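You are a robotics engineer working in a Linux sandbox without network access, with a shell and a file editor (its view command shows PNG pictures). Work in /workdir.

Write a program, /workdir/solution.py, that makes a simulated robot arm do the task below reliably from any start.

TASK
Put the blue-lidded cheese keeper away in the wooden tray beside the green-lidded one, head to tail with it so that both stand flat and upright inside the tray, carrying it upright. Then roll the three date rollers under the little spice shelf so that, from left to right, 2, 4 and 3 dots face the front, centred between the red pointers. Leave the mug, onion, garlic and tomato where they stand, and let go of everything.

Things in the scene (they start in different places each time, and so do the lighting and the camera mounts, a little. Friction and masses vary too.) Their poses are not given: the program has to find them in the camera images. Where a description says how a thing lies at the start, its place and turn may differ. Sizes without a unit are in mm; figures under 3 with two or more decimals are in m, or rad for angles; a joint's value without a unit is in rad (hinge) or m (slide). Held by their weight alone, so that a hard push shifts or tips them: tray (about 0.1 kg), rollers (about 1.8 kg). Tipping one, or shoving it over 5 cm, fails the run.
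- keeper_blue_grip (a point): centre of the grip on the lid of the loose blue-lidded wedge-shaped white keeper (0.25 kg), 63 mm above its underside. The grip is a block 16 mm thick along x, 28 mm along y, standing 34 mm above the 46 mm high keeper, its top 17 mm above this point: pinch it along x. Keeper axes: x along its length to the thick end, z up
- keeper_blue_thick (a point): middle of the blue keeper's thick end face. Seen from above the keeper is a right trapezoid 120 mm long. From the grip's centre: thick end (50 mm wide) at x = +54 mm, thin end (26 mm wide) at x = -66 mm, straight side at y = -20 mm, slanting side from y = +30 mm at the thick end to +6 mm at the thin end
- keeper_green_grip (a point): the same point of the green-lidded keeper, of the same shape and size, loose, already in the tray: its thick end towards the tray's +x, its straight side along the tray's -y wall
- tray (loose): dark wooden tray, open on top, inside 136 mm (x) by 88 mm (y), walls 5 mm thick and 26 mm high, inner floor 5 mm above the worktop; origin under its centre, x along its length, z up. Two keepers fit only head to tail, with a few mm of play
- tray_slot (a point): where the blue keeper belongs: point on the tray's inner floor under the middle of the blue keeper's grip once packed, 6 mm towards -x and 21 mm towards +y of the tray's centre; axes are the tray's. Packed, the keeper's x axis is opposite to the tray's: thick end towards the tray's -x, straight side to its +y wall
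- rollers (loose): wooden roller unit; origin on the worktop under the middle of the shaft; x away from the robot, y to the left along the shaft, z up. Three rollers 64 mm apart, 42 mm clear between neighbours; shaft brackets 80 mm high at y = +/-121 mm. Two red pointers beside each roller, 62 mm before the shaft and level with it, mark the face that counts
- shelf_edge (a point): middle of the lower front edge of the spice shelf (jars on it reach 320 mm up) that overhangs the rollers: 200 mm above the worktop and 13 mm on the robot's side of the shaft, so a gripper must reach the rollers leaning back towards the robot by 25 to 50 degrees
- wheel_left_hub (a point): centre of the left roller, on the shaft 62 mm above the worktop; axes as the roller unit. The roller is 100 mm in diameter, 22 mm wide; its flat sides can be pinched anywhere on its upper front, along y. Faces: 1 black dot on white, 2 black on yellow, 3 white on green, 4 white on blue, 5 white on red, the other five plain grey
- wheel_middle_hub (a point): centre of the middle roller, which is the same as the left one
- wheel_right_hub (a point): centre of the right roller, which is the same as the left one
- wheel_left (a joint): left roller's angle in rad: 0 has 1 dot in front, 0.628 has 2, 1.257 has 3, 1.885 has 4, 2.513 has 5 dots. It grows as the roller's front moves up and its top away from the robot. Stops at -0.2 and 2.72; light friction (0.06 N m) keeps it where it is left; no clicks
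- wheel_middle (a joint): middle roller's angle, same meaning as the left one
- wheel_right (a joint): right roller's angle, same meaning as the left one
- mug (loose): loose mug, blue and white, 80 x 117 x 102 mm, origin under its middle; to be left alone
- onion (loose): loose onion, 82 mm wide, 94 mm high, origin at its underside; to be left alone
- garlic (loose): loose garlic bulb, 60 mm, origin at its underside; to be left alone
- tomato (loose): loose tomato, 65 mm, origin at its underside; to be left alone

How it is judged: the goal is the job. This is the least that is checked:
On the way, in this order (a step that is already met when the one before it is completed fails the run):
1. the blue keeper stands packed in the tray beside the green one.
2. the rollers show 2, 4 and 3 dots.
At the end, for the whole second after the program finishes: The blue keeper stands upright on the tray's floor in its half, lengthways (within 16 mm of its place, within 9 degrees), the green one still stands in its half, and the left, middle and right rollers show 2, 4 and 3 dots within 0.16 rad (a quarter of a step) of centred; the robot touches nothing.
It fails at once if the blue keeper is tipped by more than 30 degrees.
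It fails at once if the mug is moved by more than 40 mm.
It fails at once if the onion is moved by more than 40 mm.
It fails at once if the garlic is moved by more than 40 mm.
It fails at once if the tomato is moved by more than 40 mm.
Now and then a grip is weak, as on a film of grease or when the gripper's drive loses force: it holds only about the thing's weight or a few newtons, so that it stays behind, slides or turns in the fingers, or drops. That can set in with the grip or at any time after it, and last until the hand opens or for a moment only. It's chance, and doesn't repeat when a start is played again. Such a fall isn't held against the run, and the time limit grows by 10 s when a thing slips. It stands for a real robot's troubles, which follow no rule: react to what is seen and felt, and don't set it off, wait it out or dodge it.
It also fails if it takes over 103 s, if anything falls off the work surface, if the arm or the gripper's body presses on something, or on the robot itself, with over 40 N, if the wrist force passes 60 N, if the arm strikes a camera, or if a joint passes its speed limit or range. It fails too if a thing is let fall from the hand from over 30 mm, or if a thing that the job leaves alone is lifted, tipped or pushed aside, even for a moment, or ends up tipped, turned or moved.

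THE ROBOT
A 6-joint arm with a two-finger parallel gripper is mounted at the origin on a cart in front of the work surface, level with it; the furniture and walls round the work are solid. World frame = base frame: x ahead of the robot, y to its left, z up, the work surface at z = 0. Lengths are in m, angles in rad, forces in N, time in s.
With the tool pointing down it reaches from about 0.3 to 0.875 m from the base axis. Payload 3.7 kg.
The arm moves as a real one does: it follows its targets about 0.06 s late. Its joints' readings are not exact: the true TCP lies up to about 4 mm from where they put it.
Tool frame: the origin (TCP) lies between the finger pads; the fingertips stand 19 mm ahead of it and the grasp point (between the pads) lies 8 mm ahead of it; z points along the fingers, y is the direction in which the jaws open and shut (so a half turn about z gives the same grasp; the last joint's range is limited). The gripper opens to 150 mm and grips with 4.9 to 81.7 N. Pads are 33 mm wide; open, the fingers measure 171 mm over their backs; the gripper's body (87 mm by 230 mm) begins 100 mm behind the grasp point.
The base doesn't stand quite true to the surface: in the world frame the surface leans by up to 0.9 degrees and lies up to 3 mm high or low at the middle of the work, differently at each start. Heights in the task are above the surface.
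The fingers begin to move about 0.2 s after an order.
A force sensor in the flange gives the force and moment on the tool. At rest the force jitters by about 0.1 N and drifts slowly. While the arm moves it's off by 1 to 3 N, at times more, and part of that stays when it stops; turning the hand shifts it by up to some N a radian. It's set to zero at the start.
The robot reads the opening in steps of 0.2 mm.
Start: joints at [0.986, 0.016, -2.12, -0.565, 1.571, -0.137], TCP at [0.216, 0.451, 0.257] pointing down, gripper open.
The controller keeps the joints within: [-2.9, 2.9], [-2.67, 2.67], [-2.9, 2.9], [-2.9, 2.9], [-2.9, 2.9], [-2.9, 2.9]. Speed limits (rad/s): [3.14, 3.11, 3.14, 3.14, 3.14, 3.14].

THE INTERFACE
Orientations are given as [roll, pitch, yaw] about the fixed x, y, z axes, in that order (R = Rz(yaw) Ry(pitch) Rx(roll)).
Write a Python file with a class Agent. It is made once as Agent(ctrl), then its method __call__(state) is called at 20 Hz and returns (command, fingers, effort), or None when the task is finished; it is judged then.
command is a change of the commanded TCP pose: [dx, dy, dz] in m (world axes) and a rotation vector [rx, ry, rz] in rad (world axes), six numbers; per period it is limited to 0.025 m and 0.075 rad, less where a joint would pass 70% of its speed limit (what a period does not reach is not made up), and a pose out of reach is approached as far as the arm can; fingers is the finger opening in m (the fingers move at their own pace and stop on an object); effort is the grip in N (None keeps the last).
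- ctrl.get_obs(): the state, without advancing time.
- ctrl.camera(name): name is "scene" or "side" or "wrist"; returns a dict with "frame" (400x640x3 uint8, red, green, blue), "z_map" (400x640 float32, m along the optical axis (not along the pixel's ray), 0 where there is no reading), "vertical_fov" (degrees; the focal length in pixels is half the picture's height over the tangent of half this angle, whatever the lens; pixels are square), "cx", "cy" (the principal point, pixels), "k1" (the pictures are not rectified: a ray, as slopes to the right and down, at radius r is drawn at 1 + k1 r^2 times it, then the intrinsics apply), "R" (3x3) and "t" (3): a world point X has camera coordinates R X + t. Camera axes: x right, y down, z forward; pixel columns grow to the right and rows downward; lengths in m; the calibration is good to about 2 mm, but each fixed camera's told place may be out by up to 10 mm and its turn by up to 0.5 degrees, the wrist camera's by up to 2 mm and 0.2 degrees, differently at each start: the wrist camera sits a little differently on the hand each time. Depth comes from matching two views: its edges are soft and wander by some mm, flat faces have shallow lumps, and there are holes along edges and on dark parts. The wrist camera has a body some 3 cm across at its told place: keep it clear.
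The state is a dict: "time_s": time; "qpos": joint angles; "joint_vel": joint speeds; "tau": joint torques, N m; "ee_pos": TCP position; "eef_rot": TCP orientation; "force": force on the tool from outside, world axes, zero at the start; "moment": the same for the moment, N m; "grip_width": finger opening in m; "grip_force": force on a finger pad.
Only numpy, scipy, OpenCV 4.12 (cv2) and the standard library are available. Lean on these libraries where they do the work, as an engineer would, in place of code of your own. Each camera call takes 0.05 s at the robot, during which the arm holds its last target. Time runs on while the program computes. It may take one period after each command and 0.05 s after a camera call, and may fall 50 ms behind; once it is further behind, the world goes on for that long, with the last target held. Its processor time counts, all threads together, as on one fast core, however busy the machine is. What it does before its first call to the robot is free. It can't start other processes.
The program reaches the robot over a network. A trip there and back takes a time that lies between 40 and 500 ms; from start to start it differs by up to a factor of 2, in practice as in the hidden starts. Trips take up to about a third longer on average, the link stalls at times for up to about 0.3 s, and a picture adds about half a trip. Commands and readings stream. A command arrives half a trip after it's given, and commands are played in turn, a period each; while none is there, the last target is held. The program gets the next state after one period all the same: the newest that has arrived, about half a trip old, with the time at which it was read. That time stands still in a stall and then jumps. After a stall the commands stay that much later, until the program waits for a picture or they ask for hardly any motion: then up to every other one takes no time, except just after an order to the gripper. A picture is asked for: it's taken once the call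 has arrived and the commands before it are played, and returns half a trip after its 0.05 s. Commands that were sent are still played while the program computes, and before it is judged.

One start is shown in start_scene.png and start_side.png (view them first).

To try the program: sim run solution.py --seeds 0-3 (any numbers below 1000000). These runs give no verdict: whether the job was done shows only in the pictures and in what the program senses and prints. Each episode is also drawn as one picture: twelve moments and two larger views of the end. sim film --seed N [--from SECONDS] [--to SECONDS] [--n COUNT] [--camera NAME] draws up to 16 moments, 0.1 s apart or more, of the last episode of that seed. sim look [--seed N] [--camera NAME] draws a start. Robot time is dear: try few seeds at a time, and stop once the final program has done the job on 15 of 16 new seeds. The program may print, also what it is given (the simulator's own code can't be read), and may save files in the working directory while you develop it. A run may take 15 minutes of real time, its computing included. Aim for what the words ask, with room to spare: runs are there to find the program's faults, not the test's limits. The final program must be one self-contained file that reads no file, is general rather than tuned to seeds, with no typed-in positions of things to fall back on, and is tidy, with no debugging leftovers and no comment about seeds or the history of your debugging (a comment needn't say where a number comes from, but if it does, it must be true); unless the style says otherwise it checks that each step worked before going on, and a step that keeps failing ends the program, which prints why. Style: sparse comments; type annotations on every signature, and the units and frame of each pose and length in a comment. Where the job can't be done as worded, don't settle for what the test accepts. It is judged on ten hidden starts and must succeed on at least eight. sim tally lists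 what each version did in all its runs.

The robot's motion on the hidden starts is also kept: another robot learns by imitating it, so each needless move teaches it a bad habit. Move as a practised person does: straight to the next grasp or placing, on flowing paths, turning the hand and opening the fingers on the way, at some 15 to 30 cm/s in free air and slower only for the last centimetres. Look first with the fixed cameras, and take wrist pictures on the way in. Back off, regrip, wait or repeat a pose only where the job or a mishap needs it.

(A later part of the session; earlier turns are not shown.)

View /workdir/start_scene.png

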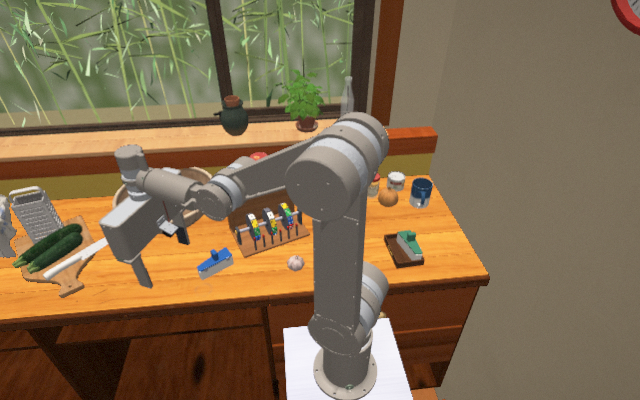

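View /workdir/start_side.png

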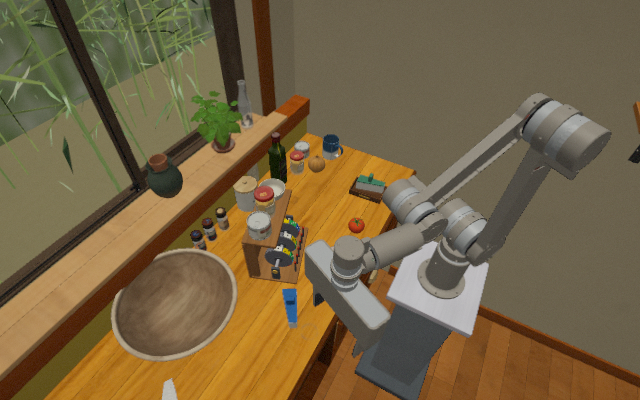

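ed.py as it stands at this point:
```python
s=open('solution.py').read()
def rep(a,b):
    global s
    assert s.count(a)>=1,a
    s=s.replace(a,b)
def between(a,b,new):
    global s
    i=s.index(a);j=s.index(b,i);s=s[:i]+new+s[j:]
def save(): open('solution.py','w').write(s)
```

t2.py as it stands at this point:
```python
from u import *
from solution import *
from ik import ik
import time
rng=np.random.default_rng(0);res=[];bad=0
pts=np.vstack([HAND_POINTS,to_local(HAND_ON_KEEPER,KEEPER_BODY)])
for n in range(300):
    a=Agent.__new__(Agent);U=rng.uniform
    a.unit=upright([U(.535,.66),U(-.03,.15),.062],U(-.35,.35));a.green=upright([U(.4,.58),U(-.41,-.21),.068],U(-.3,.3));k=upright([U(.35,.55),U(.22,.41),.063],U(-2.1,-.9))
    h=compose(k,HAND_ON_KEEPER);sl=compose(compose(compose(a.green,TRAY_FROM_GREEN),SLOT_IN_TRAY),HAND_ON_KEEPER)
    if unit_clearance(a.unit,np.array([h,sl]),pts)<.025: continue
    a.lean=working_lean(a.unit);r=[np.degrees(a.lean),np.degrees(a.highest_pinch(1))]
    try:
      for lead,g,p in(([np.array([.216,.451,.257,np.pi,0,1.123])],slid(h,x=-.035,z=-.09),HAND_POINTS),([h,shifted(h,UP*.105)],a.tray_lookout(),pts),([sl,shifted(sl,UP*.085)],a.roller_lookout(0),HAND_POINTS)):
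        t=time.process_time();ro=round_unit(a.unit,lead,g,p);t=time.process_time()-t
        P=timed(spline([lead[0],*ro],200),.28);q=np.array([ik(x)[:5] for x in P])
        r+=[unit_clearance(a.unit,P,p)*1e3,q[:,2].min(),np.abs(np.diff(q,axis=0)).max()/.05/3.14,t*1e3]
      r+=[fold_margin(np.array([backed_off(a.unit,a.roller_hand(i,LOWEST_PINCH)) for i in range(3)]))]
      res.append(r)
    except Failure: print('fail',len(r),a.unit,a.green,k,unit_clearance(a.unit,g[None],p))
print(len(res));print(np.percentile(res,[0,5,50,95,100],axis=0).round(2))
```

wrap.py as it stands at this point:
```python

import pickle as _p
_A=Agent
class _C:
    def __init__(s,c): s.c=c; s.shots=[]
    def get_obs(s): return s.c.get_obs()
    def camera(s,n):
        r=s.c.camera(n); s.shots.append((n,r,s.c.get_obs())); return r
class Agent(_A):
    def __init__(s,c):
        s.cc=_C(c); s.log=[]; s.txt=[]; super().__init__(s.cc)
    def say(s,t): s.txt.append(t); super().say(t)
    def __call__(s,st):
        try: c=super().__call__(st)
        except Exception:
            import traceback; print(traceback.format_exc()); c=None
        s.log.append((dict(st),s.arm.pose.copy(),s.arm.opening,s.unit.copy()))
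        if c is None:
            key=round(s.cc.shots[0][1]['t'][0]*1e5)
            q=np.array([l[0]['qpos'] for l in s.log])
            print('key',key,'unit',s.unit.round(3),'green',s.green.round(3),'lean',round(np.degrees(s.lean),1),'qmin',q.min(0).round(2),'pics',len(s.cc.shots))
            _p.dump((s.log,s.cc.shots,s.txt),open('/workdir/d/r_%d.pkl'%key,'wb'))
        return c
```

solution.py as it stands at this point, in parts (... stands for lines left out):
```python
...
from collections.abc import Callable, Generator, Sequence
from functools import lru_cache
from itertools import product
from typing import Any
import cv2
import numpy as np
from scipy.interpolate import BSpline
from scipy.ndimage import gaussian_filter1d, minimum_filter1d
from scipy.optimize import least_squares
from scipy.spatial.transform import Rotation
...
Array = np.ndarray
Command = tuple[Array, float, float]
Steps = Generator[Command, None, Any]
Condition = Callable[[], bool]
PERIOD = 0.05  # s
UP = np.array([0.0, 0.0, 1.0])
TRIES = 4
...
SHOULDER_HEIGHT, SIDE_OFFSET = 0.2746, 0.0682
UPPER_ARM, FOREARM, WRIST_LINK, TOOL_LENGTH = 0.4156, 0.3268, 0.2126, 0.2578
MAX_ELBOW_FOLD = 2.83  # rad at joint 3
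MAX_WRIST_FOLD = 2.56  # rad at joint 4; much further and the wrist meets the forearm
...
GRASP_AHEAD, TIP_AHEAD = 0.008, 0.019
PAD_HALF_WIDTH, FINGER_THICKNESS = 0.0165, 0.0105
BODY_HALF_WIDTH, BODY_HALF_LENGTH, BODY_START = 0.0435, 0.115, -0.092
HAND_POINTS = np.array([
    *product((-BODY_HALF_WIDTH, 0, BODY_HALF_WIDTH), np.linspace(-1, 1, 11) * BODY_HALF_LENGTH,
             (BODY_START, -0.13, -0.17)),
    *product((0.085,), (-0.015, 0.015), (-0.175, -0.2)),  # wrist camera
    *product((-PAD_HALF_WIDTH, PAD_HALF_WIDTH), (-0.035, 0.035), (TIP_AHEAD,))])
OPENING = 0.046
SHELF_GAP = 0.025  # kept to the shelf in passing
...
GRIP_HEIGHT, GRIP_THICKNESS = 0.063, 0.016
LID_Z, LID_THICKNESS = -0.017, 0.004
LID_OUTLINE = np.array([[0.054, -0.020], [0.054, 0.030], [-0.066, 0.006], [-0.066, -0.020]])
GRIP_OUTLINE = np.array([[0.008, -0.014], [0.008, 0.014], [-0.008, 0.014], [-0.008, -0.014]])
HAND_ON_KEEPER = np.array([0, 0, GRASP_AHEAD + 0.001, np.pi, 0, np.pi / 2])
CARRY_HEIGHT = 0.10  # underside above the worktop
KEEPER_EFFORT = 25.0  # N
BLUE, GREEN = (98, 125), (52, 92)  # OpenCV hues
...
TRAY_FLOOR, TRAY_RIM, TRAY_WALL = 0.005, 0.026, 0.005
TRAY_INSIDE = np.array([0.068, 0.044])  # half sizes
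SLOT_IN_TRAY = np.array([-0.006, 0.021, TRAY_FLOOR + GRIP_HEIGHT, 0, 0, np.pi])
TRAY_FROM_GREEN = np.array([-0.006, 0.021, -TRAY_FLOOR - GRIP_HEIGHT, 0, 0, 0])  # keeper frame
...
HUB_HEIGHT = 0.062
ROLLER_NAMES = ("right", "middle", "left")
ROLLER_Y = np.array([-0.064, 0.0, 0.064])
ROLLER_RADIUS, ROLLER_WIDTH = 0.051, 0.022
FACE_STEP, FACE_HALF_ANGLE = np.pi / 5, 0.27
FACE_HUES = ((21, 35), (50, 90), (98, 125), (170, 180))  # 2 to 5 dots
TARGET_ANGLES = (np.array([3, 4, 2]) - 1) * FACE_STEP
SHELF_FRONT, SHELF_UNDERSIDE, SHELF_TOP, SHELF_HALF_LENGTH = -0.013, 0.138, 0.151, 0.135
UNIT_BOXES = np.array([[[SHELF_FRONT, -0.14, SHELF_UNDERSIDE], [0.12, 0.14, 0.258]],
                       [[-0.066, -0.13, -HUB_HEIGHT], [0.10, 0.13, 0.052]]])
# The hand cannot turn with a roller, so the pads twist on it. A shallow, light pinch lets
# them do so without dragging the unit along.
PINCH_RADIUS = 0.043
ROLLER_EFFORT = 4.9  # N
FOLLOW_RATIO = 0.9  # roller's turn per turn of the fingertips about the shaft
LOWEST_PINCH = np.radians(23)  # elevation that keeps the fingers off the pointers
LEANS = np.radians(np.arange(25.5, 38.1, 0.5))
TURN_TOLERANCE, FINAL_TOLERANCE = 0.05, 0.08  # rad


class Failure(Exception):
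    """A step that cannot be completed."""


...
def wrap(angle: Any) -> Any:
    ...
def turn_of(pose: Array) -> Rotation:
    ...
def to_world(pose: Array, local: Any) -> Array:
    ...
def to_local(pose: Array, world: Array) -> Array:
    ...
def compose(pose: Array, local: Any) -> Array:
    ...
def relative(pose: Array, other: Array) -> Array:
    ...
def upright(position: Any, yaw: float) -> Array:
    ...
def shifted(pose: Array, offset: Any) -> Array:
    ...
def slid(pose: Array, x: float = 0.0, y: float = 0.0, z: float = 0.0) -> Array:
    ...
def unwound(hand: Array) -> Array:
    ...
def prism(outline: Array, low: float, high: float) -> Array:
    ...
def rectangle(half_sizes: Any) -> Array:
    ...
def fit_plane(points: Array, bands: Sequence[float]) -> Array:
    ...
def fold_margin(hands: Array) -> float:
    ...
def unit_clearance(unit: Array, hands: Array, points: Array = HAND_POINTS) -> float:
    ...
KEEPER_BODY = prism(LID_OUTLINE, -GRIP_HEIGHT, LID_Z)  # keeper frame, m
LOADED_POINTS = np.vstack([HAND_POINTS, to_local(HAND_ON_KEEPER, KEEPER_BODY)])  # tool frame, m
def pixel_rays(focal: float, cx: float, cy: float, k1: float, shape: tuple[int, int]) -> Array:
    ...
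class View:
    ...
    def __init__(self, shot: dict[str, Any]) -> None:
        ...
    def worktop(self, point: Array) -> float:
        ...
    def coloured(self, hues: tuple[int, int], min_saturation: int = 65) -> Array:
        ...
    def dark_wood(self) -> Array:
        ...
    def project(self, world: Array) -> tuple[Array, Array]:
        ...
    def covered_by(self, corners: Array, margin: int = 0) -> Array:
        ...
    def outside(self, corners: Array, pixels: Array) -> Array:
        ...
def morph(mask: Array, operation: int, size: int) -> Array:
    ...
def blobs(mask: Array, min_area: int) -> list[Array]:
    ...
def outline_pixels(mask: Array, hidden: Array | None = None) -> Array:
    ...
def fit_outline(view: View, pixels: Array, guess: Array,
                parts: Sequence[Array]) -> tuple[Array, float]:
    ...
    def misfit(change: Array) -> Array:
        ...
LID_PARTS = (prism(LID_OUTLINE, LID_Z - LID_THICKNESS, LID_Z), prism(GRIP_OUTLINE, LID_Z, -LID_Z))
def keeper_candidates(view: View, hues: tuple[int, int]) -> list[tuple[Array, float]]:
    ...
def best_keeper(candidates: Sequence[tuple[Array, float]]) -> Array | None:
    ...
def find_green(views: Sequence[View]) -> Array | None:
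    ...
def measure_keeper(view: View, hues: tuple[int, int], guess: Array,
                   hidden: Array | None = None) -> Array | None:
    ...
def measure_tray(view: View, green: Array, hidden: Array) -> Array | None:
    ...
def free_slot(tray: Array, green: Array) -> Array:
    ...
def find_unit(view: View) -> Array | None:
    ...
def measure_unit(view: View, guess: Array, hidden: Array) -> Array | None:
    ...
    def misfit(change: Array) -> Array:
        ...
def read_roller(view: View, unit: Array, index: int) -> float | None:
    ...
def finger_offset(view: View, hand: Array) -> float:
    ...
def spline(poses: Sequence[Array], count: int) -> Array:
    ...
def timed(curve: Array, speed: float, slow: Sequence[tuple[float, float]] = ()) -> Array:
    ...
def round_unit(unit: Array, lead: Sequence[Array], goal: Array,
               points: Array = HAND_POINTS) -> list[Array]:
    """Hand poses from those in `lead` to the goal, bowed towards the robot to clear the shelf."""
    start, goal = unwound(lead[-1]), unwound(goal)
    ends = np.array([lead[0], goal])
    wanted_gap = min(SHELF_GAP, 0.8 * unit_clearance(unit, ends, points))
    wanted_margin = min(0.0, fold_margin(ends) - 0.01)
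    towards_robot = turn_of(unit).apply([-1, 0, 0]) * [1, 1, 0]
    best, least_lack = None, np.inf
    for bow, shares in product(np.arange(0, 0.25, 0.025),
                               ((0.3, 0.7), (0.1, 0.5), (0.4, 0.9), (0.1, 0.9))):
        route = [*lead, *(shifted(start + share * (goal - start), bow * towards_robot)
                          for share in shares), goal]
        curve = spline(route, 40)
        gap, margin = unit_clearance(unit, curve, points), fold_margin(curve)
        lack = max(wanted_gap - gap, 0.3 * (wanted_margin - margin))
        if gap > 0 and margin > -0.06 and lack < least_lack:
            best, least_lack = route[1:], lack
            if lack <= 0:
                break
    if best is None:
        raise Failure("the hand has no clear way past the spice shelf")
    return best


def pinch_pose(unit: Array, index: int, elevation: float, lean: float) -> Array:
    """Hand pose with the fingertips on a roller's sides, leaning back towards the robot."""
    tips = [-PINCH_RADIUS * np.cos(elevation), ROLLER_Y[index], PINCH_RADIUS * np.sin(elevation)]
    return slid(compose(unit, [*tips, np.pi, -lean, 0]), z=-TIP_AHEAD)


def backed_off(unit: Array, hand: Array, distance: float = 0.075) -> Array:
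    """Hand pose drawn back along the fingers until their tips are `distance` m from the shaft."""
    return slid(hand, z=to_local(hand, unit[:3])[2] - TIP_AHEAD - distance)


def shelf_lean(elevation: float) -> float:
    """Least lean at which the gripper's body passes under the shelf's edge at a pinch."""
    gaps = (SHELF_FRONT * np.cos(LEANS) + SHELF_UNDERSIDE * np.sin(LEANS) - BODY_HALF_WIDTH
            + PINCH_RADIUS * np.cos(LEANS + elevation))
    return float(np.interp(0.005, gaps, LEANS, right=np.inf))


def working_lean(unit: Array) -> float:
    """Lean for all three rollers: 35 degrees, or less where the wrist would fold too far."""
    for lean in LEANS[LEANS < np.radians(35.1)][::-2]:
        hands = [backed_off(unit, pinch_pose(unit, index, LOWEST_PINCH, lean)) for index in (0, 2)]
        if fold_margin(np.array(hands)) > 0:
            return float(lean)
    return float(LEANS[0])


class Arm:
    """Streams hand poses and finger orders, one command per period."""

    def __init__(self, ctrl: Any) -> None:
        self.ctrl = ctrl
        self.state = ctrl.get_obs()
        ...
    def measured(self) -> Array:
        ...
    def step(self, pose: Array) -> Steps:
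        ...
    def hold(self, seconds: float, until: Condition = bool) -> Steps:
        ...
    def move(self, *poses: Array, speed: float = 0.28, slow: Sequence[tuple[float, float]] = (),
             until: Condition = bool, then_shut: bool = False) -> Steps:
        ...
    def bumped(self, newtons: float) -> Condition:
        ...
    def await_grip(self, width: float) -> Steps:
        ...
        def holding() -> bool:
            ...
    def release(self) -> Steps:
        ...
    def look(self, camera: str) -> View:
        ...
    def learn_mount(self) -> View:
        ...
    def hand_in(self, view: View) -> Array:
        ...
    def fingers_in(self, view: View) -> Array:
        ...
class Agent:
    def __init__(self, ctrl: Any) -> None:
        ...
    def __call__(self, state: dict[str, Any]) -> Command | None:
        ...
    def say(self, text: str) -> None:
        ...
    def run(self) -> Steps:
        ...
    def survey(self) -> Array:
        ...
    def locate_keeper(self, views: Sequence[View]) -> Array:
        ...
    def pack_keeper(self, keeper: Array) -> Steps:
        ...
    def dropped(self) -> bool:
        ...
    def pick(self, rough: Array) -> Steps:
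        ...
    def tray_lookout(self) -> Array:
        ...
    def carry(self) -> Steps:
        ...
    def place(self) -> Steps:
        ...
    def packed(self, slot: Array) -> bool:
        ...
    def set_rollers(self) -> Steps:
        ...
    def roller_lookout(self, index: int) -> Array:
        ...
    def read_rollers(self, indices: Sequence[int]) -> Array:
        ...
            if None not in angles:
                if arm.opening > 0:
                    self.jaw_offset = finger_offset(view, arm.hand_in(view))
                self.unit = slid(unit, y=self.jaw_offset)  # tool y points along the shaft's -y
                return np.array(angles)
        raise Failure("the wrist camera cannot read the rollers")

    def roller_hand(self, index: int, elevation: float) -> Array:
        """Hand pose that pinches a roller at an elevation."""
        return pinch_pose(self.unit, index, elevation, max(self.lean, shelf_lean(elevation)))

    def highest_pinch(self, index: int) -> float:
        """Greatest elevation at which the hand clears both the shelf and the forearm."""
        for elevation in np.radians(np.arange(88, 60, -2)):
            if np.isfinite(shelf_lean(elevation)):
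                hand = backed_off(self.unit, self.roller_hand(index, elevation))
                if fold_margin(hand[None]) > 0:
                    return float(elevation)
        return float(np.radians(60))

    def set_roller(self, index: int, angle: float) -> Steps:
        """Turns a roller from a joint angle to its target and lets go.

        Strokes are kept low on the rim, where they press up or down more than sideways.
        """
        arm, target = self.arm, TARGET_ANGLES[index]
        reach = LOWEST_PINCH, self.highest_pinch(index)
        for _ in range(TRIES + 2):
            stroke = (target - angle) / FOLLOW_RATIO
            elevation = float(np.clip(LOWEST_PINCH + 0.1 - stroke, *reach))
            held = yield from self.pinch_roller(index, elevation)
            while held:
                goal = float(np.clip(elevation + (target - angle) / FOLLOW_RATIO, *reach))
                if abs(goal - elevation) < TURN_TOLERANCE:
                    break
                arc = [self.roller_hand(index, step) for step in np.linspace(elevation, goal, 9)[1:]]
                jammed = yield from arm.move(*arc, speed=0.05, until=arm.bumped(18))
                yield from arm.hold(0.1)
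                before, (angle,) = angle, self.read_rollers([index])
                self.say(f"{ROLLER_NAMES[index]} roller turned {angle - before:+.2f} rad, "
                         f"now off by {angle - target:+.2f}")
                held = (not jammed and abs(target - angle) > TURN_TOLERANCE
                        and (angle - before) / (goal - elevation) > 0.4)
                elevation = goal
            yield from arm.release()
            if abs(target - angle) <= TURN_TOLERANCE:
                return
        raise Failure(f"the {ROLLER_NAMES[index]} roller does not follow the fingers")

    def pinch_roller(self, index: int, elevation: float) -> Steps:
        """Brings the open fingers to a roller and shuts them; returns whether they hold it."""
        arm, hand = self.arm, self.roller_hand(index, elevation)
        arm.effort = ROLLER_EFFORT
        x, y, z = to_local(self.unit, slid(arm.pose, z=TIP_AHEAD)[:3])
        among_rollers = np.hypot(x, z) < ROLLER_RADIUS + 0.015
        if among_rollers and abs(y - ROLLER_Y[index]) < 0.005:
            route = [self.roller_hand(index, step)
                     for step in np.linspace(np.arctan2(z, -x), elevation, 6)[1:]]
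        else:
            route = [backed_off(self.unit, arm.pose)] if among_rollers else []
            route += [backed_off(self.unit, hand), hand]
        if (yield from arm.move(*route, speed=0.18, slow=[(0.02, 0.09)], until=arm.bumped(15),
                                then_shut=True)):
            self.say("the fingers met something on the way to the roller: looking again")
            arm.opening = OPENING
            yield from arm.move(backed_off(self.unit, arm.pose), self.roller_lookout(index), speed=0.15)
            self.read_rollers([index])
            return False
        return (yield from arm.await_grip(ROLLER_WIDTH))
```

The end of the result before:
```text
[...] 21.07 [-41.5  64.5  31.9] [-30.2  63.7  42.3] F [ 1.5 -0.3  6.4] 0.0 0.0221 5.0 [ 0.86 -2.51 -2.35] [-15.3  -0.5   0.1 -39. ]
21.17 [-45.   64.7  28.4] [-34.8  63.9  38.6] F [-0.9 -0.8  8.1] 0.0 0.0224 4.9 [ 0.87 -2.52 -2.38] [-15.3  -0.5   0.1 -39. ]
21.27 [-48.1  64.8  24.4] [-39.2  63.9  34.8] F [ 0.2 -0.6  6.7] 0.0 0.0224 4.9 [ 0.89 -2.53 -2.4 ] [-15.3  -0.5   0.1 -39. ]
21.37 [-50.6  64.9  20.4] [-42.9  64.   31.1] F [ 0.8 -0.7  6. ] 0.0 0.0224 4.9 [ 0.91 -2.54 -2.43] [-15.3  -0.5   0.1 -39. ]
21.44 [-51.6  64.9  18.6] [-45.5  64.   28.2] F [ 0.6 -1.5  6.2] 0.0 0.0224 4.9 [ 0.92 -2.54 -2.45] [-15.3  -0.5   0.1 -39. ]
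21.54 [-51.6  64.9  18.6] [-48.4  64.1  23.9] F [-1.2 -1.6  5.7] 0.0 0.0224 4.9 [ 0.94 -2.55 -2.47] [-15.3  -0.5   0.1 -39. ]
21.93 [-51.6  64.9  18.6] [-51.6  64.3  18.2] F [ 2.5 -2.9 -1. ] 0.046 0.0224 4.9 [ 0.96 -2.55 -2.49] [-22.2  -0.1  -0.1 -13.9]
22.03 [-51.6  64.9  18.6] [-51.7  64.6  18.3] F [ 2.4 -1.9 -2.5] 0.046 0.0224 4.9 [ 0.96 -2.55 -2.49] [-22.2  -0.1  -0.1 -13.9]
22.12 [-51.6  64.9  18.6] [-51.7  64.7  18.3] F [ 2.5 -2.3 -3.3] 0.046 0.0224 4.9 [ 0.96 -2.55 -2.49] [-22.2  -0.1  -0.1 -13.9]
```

```bash
cd /workdir; cat > ex2.py <<'E'

def pp(unit,index,el,lean,R):
    return slid(compose(unit,[-R*np.cos(el),ROLLER_Y[index],R*np.sin(el),np.pi,-lean,0]),z=-TIP_AHEAD)
class Agent(Agent):
    def run(s):
        a=s.arm;s.survey();s.lean=np.radians(29);a.opening=OPENING;a.effort=4.9
        yield from a.move(*round_unit(s.unit,[a.pose],s.roller_lookout(0)))
        ang=s.read_rollers([0])[0]
        for dn,up in(((43,43,43),(43,43,43)),((46,43,43),(43,43,43)),((46,41,42),(43,45,43)),((46,42,39),(45,45,45)),((45,40,45),(40,45,42))):
          for Rs,(p0,p1) in((dn,(1.48,.46)),(up,(.46,1.48))):
            Rr=np.interp(np.linspace(0,2,9),[0,1,2],Rs)/1e3;els=np.linspace(p0,p1,9)
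            yield from a.move(pp(s.unit,0,p0,s.lean,Rr[0]),speed=.1)
            yield from a.hold(.25);f0=a.state['force'];a.opening=0
            ok=yield from a.await_grip(.022)
            F=[];u=s.unit
            def rec():
                F.append((a.state['force']-f0)@turn_of(u).as_matrix());return False
            yield from a.move(*[pp(u,0,p,s.lean,r) for p,r in zip(els[1:],Rr[1:])],speed=.05,until=rec)
            yield from a.hold(.2,rec)
            new=s.read_rollers([0])[0];F=np.array(F)
            print(Rs,ok,'gain %.2f'%((new-ang)/(p1-p0)),'ang %.2f'%new,'shift',(relative(u,s.unit)[[0,1,2,5]]*1e3).round(1),'Fx',F[4::3,0].round(1),'Fz',F[4::3,2].round(1));ang=new
            yield from a.release();yield from a.hold(.1)
E
cat solution.py ex2.py > run_ex.py; sim run run_ex.py --seeds 3,4
```

```text
seed 3: ran (32.35 s, 0.08 s of it while the program computed)
  peaks (forces smoothed over 0.04 s; joint_speed as a share of its limit): {'wrist_N': 7.65, 'joint_speed': 0.42}
  printed:
    (43, 43, 43) True gain 0.75 ang 1.30 shift [ -5.    0.5  -0.1 -16.6] Fx [ 2.4  4.2  3.8  3.1  2.4 -0.3 -1.8] Fz [-5.1 -1.1  1.7  2.8  3.5  6.1  4.2]
    (43, 43, 43) True gain 0.86 ang 2.18 shift [0.2 0.7 0.2 6.8] Fx [ 0.   0.7  0.2 -0.8 -2.8 -3.8 -3.1] Fz [-1.7 -5.  -5.8 -5.3 -2.5  1.1  2.9]
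    (46, 43, 43) True gain 0.83 ang 1.33 shift [ -1.5   0.4  -0.3 -13.7] Fx [ 3.2  2.1 -0.3 -0.9 -0.6 -1.9 -3.8] Fz [-2.6  0.7  4.9  6.8  6.5  6.3  5.4]
    (43, 43, 43) True gain 0.84 ang 2.19 shift [0.  0.6 0.  4.9] Fx [-1.6  0.9  0.7 -1.  -2.5 -3.2 -3.2] Fz [ 0.1 -5.8 -5.6 -5.6 -3.   1.5  1.4]
    (46, 41, 42) True gain 0.84 ang 1.33 shift [-0.7  0.6  0.  -9.6] Fx [ 0.4  3.1  0.8  0.2  1.3  1.6 -1.2] Fz [ 0.  -3.   6.3  7.   4.6  4.   5.3]
    (43, 45, 43) True gain 0.83 ang 2.18 shift [ 1.4  0.6  0.2 11.9] Fx [ 3.   0.5  0.8 -0.3 -3.3 -3.9 -4.3] Fz [-0.8 -6.8 -6.8 -6.5 -2.3  2.6  4.8]
    (46, 42, 39) True gain 0.82 ang 1.34 shift [-0.3  0.2 -0.2 -8.1] Fx [ 2.   2.  -0.5 -0.7 -1.3 -3.1 -3.8] Fz [-0.1  3.4  7.   9.   7.8  7.5  5.8]
    (45, 45, 45) True gain 0.93 ang 2.29 shift [-1.   0.4  0.2 -4.3] Fx [-4.1  0.9  0.4 -0.7 -3.  -4.6 -4. ] Fz [ 2.2 -6.1 -6.6 -6.3 -2.6  1.7  4.1]
    (45, 40, 45) True gain 0.83 ang 1.44 shift [-1.5  0.4 -0.3 -8.7] Fx [ 2.7  1.5 -0.6  0.7  3.   2.2 -1.5] Fz [-4.3  4.1  7.3  5.1  1.3  2.7  3.3]
    (40, 45, 42) True gain 0.77 ang 2.23 shift [ 2.1  0.7  0.2 16.5] Fx [-0.4  2.3  1.6  0.4 -2.  -3.9 -4.3] Fz [ 3.4 -5.7 -6.6 -6.2 -1.6  3.   5.3]
seed 4: ran (32.6 s)
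  peaks (forces smoothed over 0.04 s; joint_speed as a share of its limit): {'wrist_N': 8.0, 'joint_speed': 0.35}
  printed:
    (43, 43, 43) True gain 0.77 ang 1.40 shift [ -4.4   0.2   0.  -11.9] Fx [ 4.9  4.7  3.9  2.2  2.   0.8 -0.4] Fz [-3.  -0.9  2.5  3.9  4.8  5.4  5. ]
    (43, 43, 43) True gain 0.87 ang 2.29 shift [-0.1  0.2  0.2 -2.6] Fx [-3.9  1.1  0.  -2.  -2.7 -4.9 -4. ] Fz [ 1.5 -6.  -7.2 -5.3 -3.9 -0.2  1.3]
    (46, 43, 43) True gain 0.84 ang 1.43 shift [-1.8  0.6 -0.2 -7.3] Fx [ 1.1  2.5  0.2 -1.  -0.6 -2.  -4. ] Fz [-0.   0.   6.   6.5  5.7  6.6  5.8]
    (43, 43, 43) True gain 0.86 ang 2.31 shift [-0.2  0.2  0.1  0.2] Fx [ 2.2  0.5  0.5 -1.2 -2.8 -3.8 -2.6] Fz [ 0.2 -4.8 -6.5 -5.6 -3.8  0.3  2. ]
    (46, 41, 42) True gain 0.83 ang 1.46 shift [-1.2  0.4 -0.1 -7.4] Fx [ 2.4  1.5  0.8 -0.9  1.6  1.  -1.4] Fz [-2.   3.8  6.   7.9  5.1  5.3  6.6]
    (43, 45, 43) True gain 0.89 ang 2.36 shift [-0.7  0.   0.1  0.7] Fx [ 2.1  2.   1.6 -0.3 -3.  -4.8 -3.6] Fz [-0.6 -6.2 -6.3 -5.7 -2.6  3.2  5.2]
    (46, 42, 39) True gain 0.84 ang 1.50 shift [-0.3  0.3 -0.  -2.9] Fx [ 1.8  2.4  0.1 -1.6 -1.2 -2.7 -3.5] Fz [0.4 0.8 7.2 7.  7.8 7.3 5.9]
    (45, 45, 45) True gain 0.91 ang 2.43 shift [-1.  -0.2  0.1 -4.8] Fx [-0.4  1.7  2.1 -0.3 -2.  -4.6 -3.6] Fz [-3.  -7.1 -7.4 -6.2 -2.4  2.1  4. ]
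    (45, 40, 45) True gain 0.84 ang 1.57 shift [-1.2  0.3 -0.1 -4.8] Fx [ 2.7  1.4 -0.6 -0.8  4.4  3.5  0. ] Fz [-4.1  4.2  7.8  7.  -0.2  0.7  3.2]
    (40, 45, 42) True gain 0.87 ang 2.46 shift [-0.9 -0.   0.  -1.4] Fx [ 0.2  2.5  2.4 -0.2 -3.3 -4.7 -3.5] Fz [ 3.3 -6.5 -6.6 -5.5 -2.7  2.3  4.9]
seed 3 drawn, picture: /workdir/pics/film_24_3.png
seed 4 drawn, picture: /workdir/pics/film_24_4.png
2 run
```

```bash
cd /workdir; python3 - <<'E'
from ed import *
between("PINCH_RADIUS = 0.043","TURN_TOLERANCE,",'''PINCH_RADIUS = 0.045
ROLLER_EFFORT = 4.9  # N
FOLLOW_UP, FOLLOW_DOWN = 0.91, 0.84  # roller's turn per turn of the fingertips about the shaft
SPIRAL = 0.006  # m/rad inwards on the way down, which presses the unit onto the worktop
LOWEST_PINCH, HIGHEST_PINCH = np.radians([23, 92])  # clear of the pointers and of the shelf
LEANS = np.radians(np.arange(32, 25, -1))
''')
between("def pinch_pose","def backed_off",'''def pinch_pose(unit: Array, index: int, elevation: float, lean: float,
               radius: float = PINCH_RADIUS) -> Array:
    """Hand pose with the fingertips on a roller's sides, `radius` m from the shaft."""
    tips = [-radius * np.cos(elevation), ROLLER_Y[index], radius * np.sin(elevation)]
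    return slid(compose(unit, [*tips, np.pi, -lean, 0]), z=-TIP_AHEAD)


def tips_about_shaft(unit: Array, hand: Array) -> tuple[float, float, float]:
    """The fingertips' radius (m), elevation and y (m) in the roller frame."""
    x, y, z = to_local(unit, slid(hand, z=TIP_AHEAD)[:3])
    return float(np.hypot(x, z)), float(np.arctan2(z, -x)), float(y)


def sweep_for(turn: float) -> float:
    """Change of the fingertips' elevation that turns a roller by an angle."""
    return turn / (FOLLOW_UP if turn > 0 else FOLLOW_DOWN)


def stroke(unit: Array, hand: Array, sweep: float) -> list[Array]:
    """Hand poses that take the fingertips round the shaft without turning the hand."""
    radius, elevation, _ = tips_about_shaft(unit, hand)
    angles = np.linspace(0, sweep, 9)
    tips = (radius + SPIRAL * np.minimum(angles, 0))[:, None] * np.c_[
        -np.cos(elevation + angles), np.zeros(9), np.sin(elevation + angles)]
    return [shifted(hand, offset) for offset in turn_of(unit).apply(tips[1:] - tips[0])]


''')
between("def shelf_lean","class Arm",'''def working_lean(unit: Array) -> float:
    """Greatest of the leans at which the arm reaches all rollers without folding too far."""
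    for lean in LEANS:
        hands = [backed_off(unit, pinch_pose(unit, index, LOWEST_PINCH, lean)) for index in (0, 2)]
        if fold_margin(np.array(hands)) > 0:
            break
    return float(lean)


''')
rep("((0.3, 0.7), (0.1, 0.5), (0.4, 0.9), (0.1, 0.9))","((0.3, 0.7), (0.1, 0.5), (0.4, 0.9), (0.1, 0.9), (0.3, 1.05))")
i=s.index("    def roller_hand(");import ed
ed.s=ed.s[:ed.s.index("    def roller_hand(")]+'''    def set_roller(self, index: int, angle: float) -> Steps:
        """Turns a roller from a joint angle to its target and lets go.

        Strokes are kept low on the rim, where they push the unit sideways least.
        """
        arm, target, radius = self.arm, TARGET_ANGLES[index], PINCH_RADIUS
        for _ in range(TRIES + 2):
            start = np.clip(LOWEST_PINCH + 0.12 - sweep_for(target - angle), LOWEST_PINCH + 0.04,
                            HIGHEST_PINCH)
            held = yield from self.pinch(index, pinch_pose(self.unit, index, start, self.lean, radius))
            if not held:
                radius -= 0.002
            while held and abs(target - angle) > TURN_TOLERANCE:
                elevation = tips_about_shaft(self.unit, arm.pose)[1]
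                sweep = np.clip(sweep_for(target - angle), LOWEST_PINCH - elevation,
                                HIGHEST_PINCH - elevation)
                if sweep / sweep_for(target - angle) < 0.6 and abs(sweep) < 0.3:
                    break
                jammed = yield from arm.move(*stroke(self.unit, arm.pose, sweep), speed=0.055,
                                             until=arm.bumped(20))
                yield from arm.hold(0.15)
                before, (angle,) = angle, self.read_rollers([index])
                self.say(f"{ROLLER_NAMES[index]} roller turned {angle - before:+.2f} rad, "
                         f"now off by {angle - target:+.2f}")
                held = not jammed and (angle - before) / sweep > 0.4
            yield from arm.release()
            if abs(target - angle) <= TURN_TOLERANCE:
                return
        raise Failure(f"the {ROLLER_NAMES[index]} roller does not follow the fingers")

    def pinch(self, index: int, hand: Array) -> Steps:
        """Brings the open fingers to a hand pose at a roller; returns whether they hold it."""
        arm = self.arm
        arm.effort = ROLLER_EFFORT
        radius, _, y = tips_about_shaft(self.unit, arm.pose)
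        if radius > ROLLER_RADIUS + 0.015:
            route = [backed_off(self.unit, hand), hand]
        elif abs(y - ROLLER_Y[index]) > 0.008:
            route = [backed_off(self.unit, arm.pose), backed_off(self.unit, hand), hand]
        else:
            route = [hand]
        if (yield from arm.move(*route, speed=0.18, slow=[(0.015, 0.09)], until=arm.bumped(15),
                                then_shut=True)):
            self.say("the fingers met something on the way to the roller: looking again")
            arm.opening = OPENING
            yield from arm.move(backed_off(self.unit, arm.pose), self.roller_lookout(index), speed=0.15)
            self.read_rollers([index])
            return False
        return (yield from arm.await_grip(ROLLER_WIDTH))
'''
save()
E
sed -i 's/np.degrees(a.highest_pinch(1))/0/; s/a.roller_hand(i,LOWEST_PINCH)/pinch_pose(a.unit,i,LOWEST_PINCH,a.lean)/; s/U(.4,.58),U(-.41,-.21)/U(.4,.63),U(-.41,-.2)/' t2.py
sed -i "s/'unit',s.unit.round(3)/'unit',s.unit.round(3),'shift',(relative([l[3] for l in s.log if l[0]['time_s']>next((h[2]['time_s'] for h in s.cc.shots if h[2]['qpos'][3]<-1.6),0)][0],s.unit)[[0,1,5]]*1e3).round(1)/" wrap.py
OMP_NUM_THREADS=1 python3 t2.py; cat solution.py wrap.py > dev.py; sim run dev.py --seeds 7-12
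```

```text
fail 6 [ 0.5365  0.0569  0.062   0.      0.     -0.2221] [ 0.6235 -0.2215  0.068   0.      0.      0.2764] [ 0.4708  0.3179  0.063   0.      0.     -1.1007] 0.02595398908463992
231
[[ 26.     0.    33.54  -2.55   0.08   0.8    0.    -2.78   0.2    0.83   4.42  -2.85   0.28   0.87  -0.02]
 [ 28.     0.    66.17  -2.51   0.09   0.95  23.18  -2.73   0.22   1.32  15.71  -2.83   0.3    1.17   0.01]
 [ 32.     0.   145.11  -2.25   0.15   1.42  30.71  -2.54   0.28  16.12  21.    -2.63   0.38  12.51   0.13]
 [ 32.     0.   249.77  -2.13   0.19   2.06  73.67  -2.37   0.4   51.15  23.44  -2.45   0.5   47.84   0.31]
 [ 32.     0.   292.49  -2.12   0.21   2.25 158.57  -2.3    0.44  70.38  24.18  -2.39   0.56  59.31   0.39]]
seed 7: ran (24.23 s, 0.14 s of it while the program computed)
  peaks (forces smoothed over 0.04 s; joint_speed as a share of its limit): {'wrist_N': 9.06, 'joint_speed': 0.32}
  printed:
      8.3 s: keeper off its slot by [0.  0.5 0.3] mm, [ 0.  0. -0.] degrees
     11.1 s: rollers, left to right, at [1.43 1.39 2.14] rad
     13.7 s: right roller turned -0.70 rad, now off by +0.18
     14.2 s: right roller turned -0.15 rad, now off by +0.03
     16.8 s: middle roller turned +0.52 rad, now off by +0.02
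     19.6 s: left roller turned -0.61 rad, now off by +0.19
     20.1 s: left roller turned -0.14 rad, now off by +0.05
     21.6 s: left roller turned -0.05 rad, now off by +0.00
     22.8 s: rollers, left to right, at [0.63 1.91 1.3 ] rad
     22.8 s: done
    key 44875 unit [0.602 0.188 0.069 0.    0.    0.   ] shift [-11.3   1.6 -11.9] green [ 0.55  -0.368  0.068  0.     0.     0.156] lean 32.0 qmin [-0.67  0.02 -2.57 -2.35  1.36 -0.14] pics 14
seed 8: ran (23.8 s, 0.17 s of it while the program computed)
  peaks (forces smoothed over 0.04 s; joint_speed as a share of its limit): {'wrist_N': 8.38, 'joint_speed': 0.46}
  printed:
      9.0 s: keeper off its slot by [0.4 0.3 0.2] mm, [ 0.   0.  -0.1] degrees
     11.8 s: rollers, left to right, at [1.36 1.04 2.05] rad
     14.2 s: right roller turned -0.64 rad, now off by +0.15
     14.8 s: right roller turned -0.13 rad, now off by +0.02
     17.8 s: middle roller turned +0.82 rad, now off by -0.02
     20.5 s: left roller turned -0.64 rad, now off by +0.09
     21.2 s: left roller turned -0.06 rad, now off by +0.03
     22.4 s: rollers, left to right, at [0.66 1.88 1.28] rad
     22.4 s: done
    key 47596 unit [ 0.543  0.097  0.063  0.     0.    -0.004] shift [-8.4  0.8 -8.1] green [ 0.492 -0.299  0.071  0.     0.    -0.073] lean 29.0 qmin [-0.61 -0.09 -2.82 -2.57  1.45 -0.14] pics 13
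seed 9: ran (23.53 s, 0.19 s of it while the program computed)
  peaks (forces smoothed over 0.04 s; joint_speed as a share of its limit): {'wrist_N': 8.08, 'joint_speed': 0.42}
  printed:
      8.7 s: keeper off its slot by [0.2 0.9 0.3] mm, [ 0.   0.  -0.1] degrees
     11.2 s: rollers, left to right, at [1.54 1.08 2.14] rad
     13.6 s: right roller turned -0.73 rad, now off by +0.15
     14.2 s: right roller turned -0.11 rad, now off by +0.04
     17.2 s: middle roller turned +0.78 rad, now off by -0.02
     20.2 s: left roller turned -0.77 rad, now off by +0.14
     20.8 s: left roller turned -0.10 rad, now off by +0.04
     22.1 s: rollers, left to right, at [0.67 1.86 1.29] rad
     22.1 s: done
    key 46948 unit [0.572 0.033 0.063 0.    0.    0.061] shift [-11.3   0.6  -2. ] green [ 0.43  -0.206  0.072  0.     0.     0.209] lean 31.0 qmin [-0.54 -0.18 -2.68 -2.54  1.48 -0.31] pics 13
seed 10: ran (23.76 s, 0.23 s of it while the program computed)
  peaks (forces smoothed over 0.04 s; joint_speed as a share of its limit): {'wrist_N': 7.8, 'joint_speed': 0.44}
  printed:
      8.2 s: keeper off its slot by [0.5 0.3 0.7] mm, [ 0.   0.  -0.1] degrees
     10.6 s: rollers, left to right, at [1.63 0.99 2.15] rad
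     13.2 s: right roller turned -0.73 rad, now off by +0.16
     13.8 s: right roller turned -0.13 rad, now off by +0.04
     16.7 s: middle roller turned +0.91 rad, now off by +0.01
     19.6 s: left roller turned -0.79 rad, now off by +0.21
     21.2 s: left roller turned -0.22 rad, now off by -0.01
     22.3 s: rollers, left to right, at [0.62 1.91 1.3 ] rad
     22.3 s: done
    key 45737 unit [ 0.605  0.034  0.063  0.     0.    -0.113] shift [-14.    2.5  -6.5] green [ 0.475 -0.281  0.069  0.     0.     0.164] lean 32.0 qmin [-0.62  0.02 -2.61 -2.43  1.45 -0.14] pics 13
seed 11: ran (24.13 s, 0.12 s of it while the program computed)
  peaks (forces smoothed over 0.04 s; joint_speed as a share of its limit): {'wrist_N': 8.36, 'joint_speed': 0.41}
  printed:
      9.3 s: keeper off its slot by [ 0.  -0.1  0.1] mm, [0. 0. 0.] degrees
     11.9 s: rollers, left to right, at [1.53 1.23 2.04] rad
     14.2 s: right roller turned -0.71 rad, now off by +0.07
     14.8 s: right roller turned -0.04 rad, now off by +0.03
     17.7 s: middle roller turned +0.66 rad, now off by +0.01
     20.9 s: left roller turned -0.73 rad, now off by +0.17
     21.5 s: left roller turned -0.13 rad, now off by +0.04
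     22.7 s: rollers, left to right, at [0.67 1.9  1.29] rad
     22.7 s: done
    key 46910 unit [ 0.596  0.027  0.06   0.     0.    -0.279] shift [-11.7   0.4   1.2] green [ 0.435 -0.383  0.068  0.     0.    -0.194] lean 32.0 qmin [-0.8   0.01 -2.67 -2.49  1.33 -0.14] pics 13
seed 12: ran (23.96 s, 0.19 s of it while the program computed)
  peaks (forces smoothed over 0.04 s; joint_speed as a share of its limit): {'wrist_N': 8.72, 'joint_speed': 0.33}
  printed:
      8.4 s: keeper off its slot by [ 0.1 -0.1  0.5] mm, [ 0.   0.  -0.1] degrees
     11.1 s: rollers, left to right, at [1.36 1.13 2.23] rad
     13.5 s: right roller turned -0.73 rad, now off by +0.24
     15.3 s: right roller turned -0.22 rad, now off by +0.02
     18.1 s: middle roller turned +0.74 rad, now off by -0.01
     20.9 s: left roller turned -0.59 rad, now off by +0.14
     21.4 s: left roller turned -0.11 rad, now off by +0.03
     22.5 s: rollers, left to right, at [0.65 1.89 1.28] rad
     22.5 s: done
    key 47491 unit [ 0.635  0.13   0.066  0.     0.    -0.038] shift [-12.6   1.9 -20.8] green [ 0.497 -0.297  0.074  0.     0.    -0.201] lean 32.0 qmin [-0.6   0.02 -2.51 -2.29  1.4  -0.14] pics 13
seed 7 drawn, picture: /workdir/pics/film_30_7.png
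seed 8 drawn, picture: /workdir/pics/film_30_8.png
seed 9 drawn, picture: /workdir/pics/film_30_9.png
seed 10 drawn, picture: /workdir/pics/film_30_10.png
seed 11 drawn, picture: /workdir/pics/film_30_11.png
seed 12 drawn, picture: /workdir/pics/film_30_12.png
6 run
```

```bash
cd /workdir; python3 - <<'E'
from ed import *
rep("SPIRAL = 0.006","SPIRAL = 0.010")
rep("np.arange(32, 25, -1)","[29, 28, 27, 26]")
rep("""        arm, target, radius = self.arm, TARGET_ANGLES[index], PINCH_RADIUS
""","""        arm, target, deeper = self.arm, TARGET_ANGLES[index], 0.0
""")
rep("""            held = yield from self.pinch(index, pinch_pose(self.unit, index, start, self.lean, radius))
            if not held:
                radius -= 0.002
""","""            # High on the rim a corner of the pad reaches in further than its middle.
            radius = PINCH_RADIUS - deeper + SPIRAL * max(0.0, start + self.lean - np.pi / 2 - 0.1)
            held = yield from self.pinch(index, pinch_pose(self.unit, index, start, self.lean, radius))
            if not held:
                deeper += 0.002
""")
save()
E
cat solution.py wrap.py > dev.py; sim run dev.py --seeds 10,12,13,14
```

```text
seed 10: ran (23.13 s, 0.17 s of it while the program computed)
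  peaks (forces smoothed over 0.04 s; joint_speed as a share of its limit): {'wrist_N': 8.68, 'joint_speed': 0.39}
  printed:
      8.2 s: keeper off its slot by [0.2 0.7 0.6] mm, [ 0.   0.  -0.2] degrees
     10.6 s: rollers, left to right, at [1.63 0.99 2.14] rad
     13.2 s: right roller turned -0.85 rad, now off by +0.03
     16.1 s: middle roller turned +0.90 rad, now off by -0.00
     19.1 s: left roller turned -0.83 rad, now off by +0.17
     20.6 s: left roller turned -0.18 rad, now off by -0.01
     21.7 s: rollers, left to right, at [0.62 1.9  1.29] rad
     21.7 s: done
    key 45737 unit [ 0.611  0.033  0.063  0.     0.    -0.11 ] shift [-8.   2.7 -2.4] green [ 0.475 -0.281  0.069  0.     0.     0.164] lean 29.0 qmin [-0.62  0.02 -2.58 -2.28  1.46 -0.14] pics 12
seed 12: ran (24.48 s, 0.19 s of it while the program computed)
  peaks (forces smoothed over 0.04 s; joint_speed as a share of its limit): {'wrist_N': 8.65, 'joint_speed': 0.29}
  printed:
      8.4 s: keeper off its slot by [ 0.1 -0.1  0.5] mm, [ 0.   0.  -0.1] degrees
     11.1 s: rollers, left to right, at [1.36 1.13 2.23] rad
     13.6 s: right roller turned -0.81 rad, now off by +0.16
     14.2 s: right roller turned -0.08 rad, now off by +0.08
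     15.7 s: right roller turned -0.07 rad, now off by +0.01
     18.5 s: middle roller turned +0.75 rad, now off by -0.01
     21.3 s: left roller turned -0.59 rad, now off by +0.14
     21.9 s: left roller turned -0.14 rad, now off by +0.00
     23.1 s: rollers, left to right, at [0.63 1.88 1.26] rad
     23.1 s: done
    key 47491 unit [ 0.64   0.13   0.066  0.     0.    -0.031] shift [ -7.4   1.7 -14.3] green [ 0.497 -0.297  0.074  0.     0.    -0.201] lean 29.0 qmin [-0.6   0.02 -2.48 -2.15  1.41 -0.14] pics 14
seed 13: ran (23.72 s, 0.18 s of it while the program computed)
  peaks (forces smoothed over 0.04 s; joint_speed as a share of its limit): {'wrist_N': 9.56, 'joint_speed': 0.33}
  printed:
      9.0 s: keeper off its slot by [0.2 0.5 0.8] mm, [ 0.   0.  -0.2] degrees
     11.6 s: rollers, left to right, at [1.36 1.17 1.83] rad
     13.9 s: right roller turned -0.48 rad, now off by +0.09
     14.5 s: right roller turned -0.08 rad, now off by +0.02
     17.4 s: middle roller turned +0.72 rad, now off by -0.00
     20.2 s: left roller turned -0.60 rad, now off by +0.13
     20.9 s: left roller turned -0.11 rad, now off by +0.02
     22.3 s: rollers, left to right, at [0.65 1.89 1.28] rad
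     22.3 s: done
    key 47248 unit [ 0.635  0.085  0.064  0.     0.    -0.256] shift [-4.8  0.4 -4.5] green [ 0.448 -0.292  0.069  0.     0.    -0.256] lean 29.0 qmin [-0.65  0.02 -2.61 -2.2   1.33 -0.15] pics 13
seed 14: ran (22.6 s, 0.2 s of it while the program computed)
  peaks (forces smoothed over 0.04 s; joint_speed as a share of its limit): {'wrist_N': 8.06, 'joint_speed': 0.36}
  printed:
      8.7 s: keeper off its slot by [ 0.2 -0.   0.1] mm, [ 0.   0.  -0.1] degrees
     11.3 s: rollers, left to right, at [1.28 1.26 1.76] rad
     13.1 s: right roller turned -0.42 rad, now off by +0.08
     13.7 s: right roller turned -0.07 rad, now off by +0.01
     16.5 s: middle roller turned +0.63 rad, now off by +0.00
     19.3 s: left roller turned -0.56 rad, now off by +0.09
     19.8 s: left roller turned -0.08 rad, now off by +0.01
     21.2 s: rollers, left to right, at [0.64 1.9  1.27] rad
     21.2 s: done
    key 46810 unit [0.572 0.008 0.064 0.    0.    0.015] shift [-3.9  2.1 -7.3] green [ 0.41  -0.353  0.071  0.     0.     0.249] lean 29.0 qmin [-0.81  0.   -2.68 -2.45  1.52 -0.34] pics 13
seed 10 drawn, picture: /workdir/pics/film_34_10.png
seed 12 drawn, picture: /workdir/pics/film_34_12.png
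seed 13 drawn, picture: /workdir/pics/film_34_13.png
seed 14 drawn, picture: /workdir/pics/film_34_14.png
4 run
```

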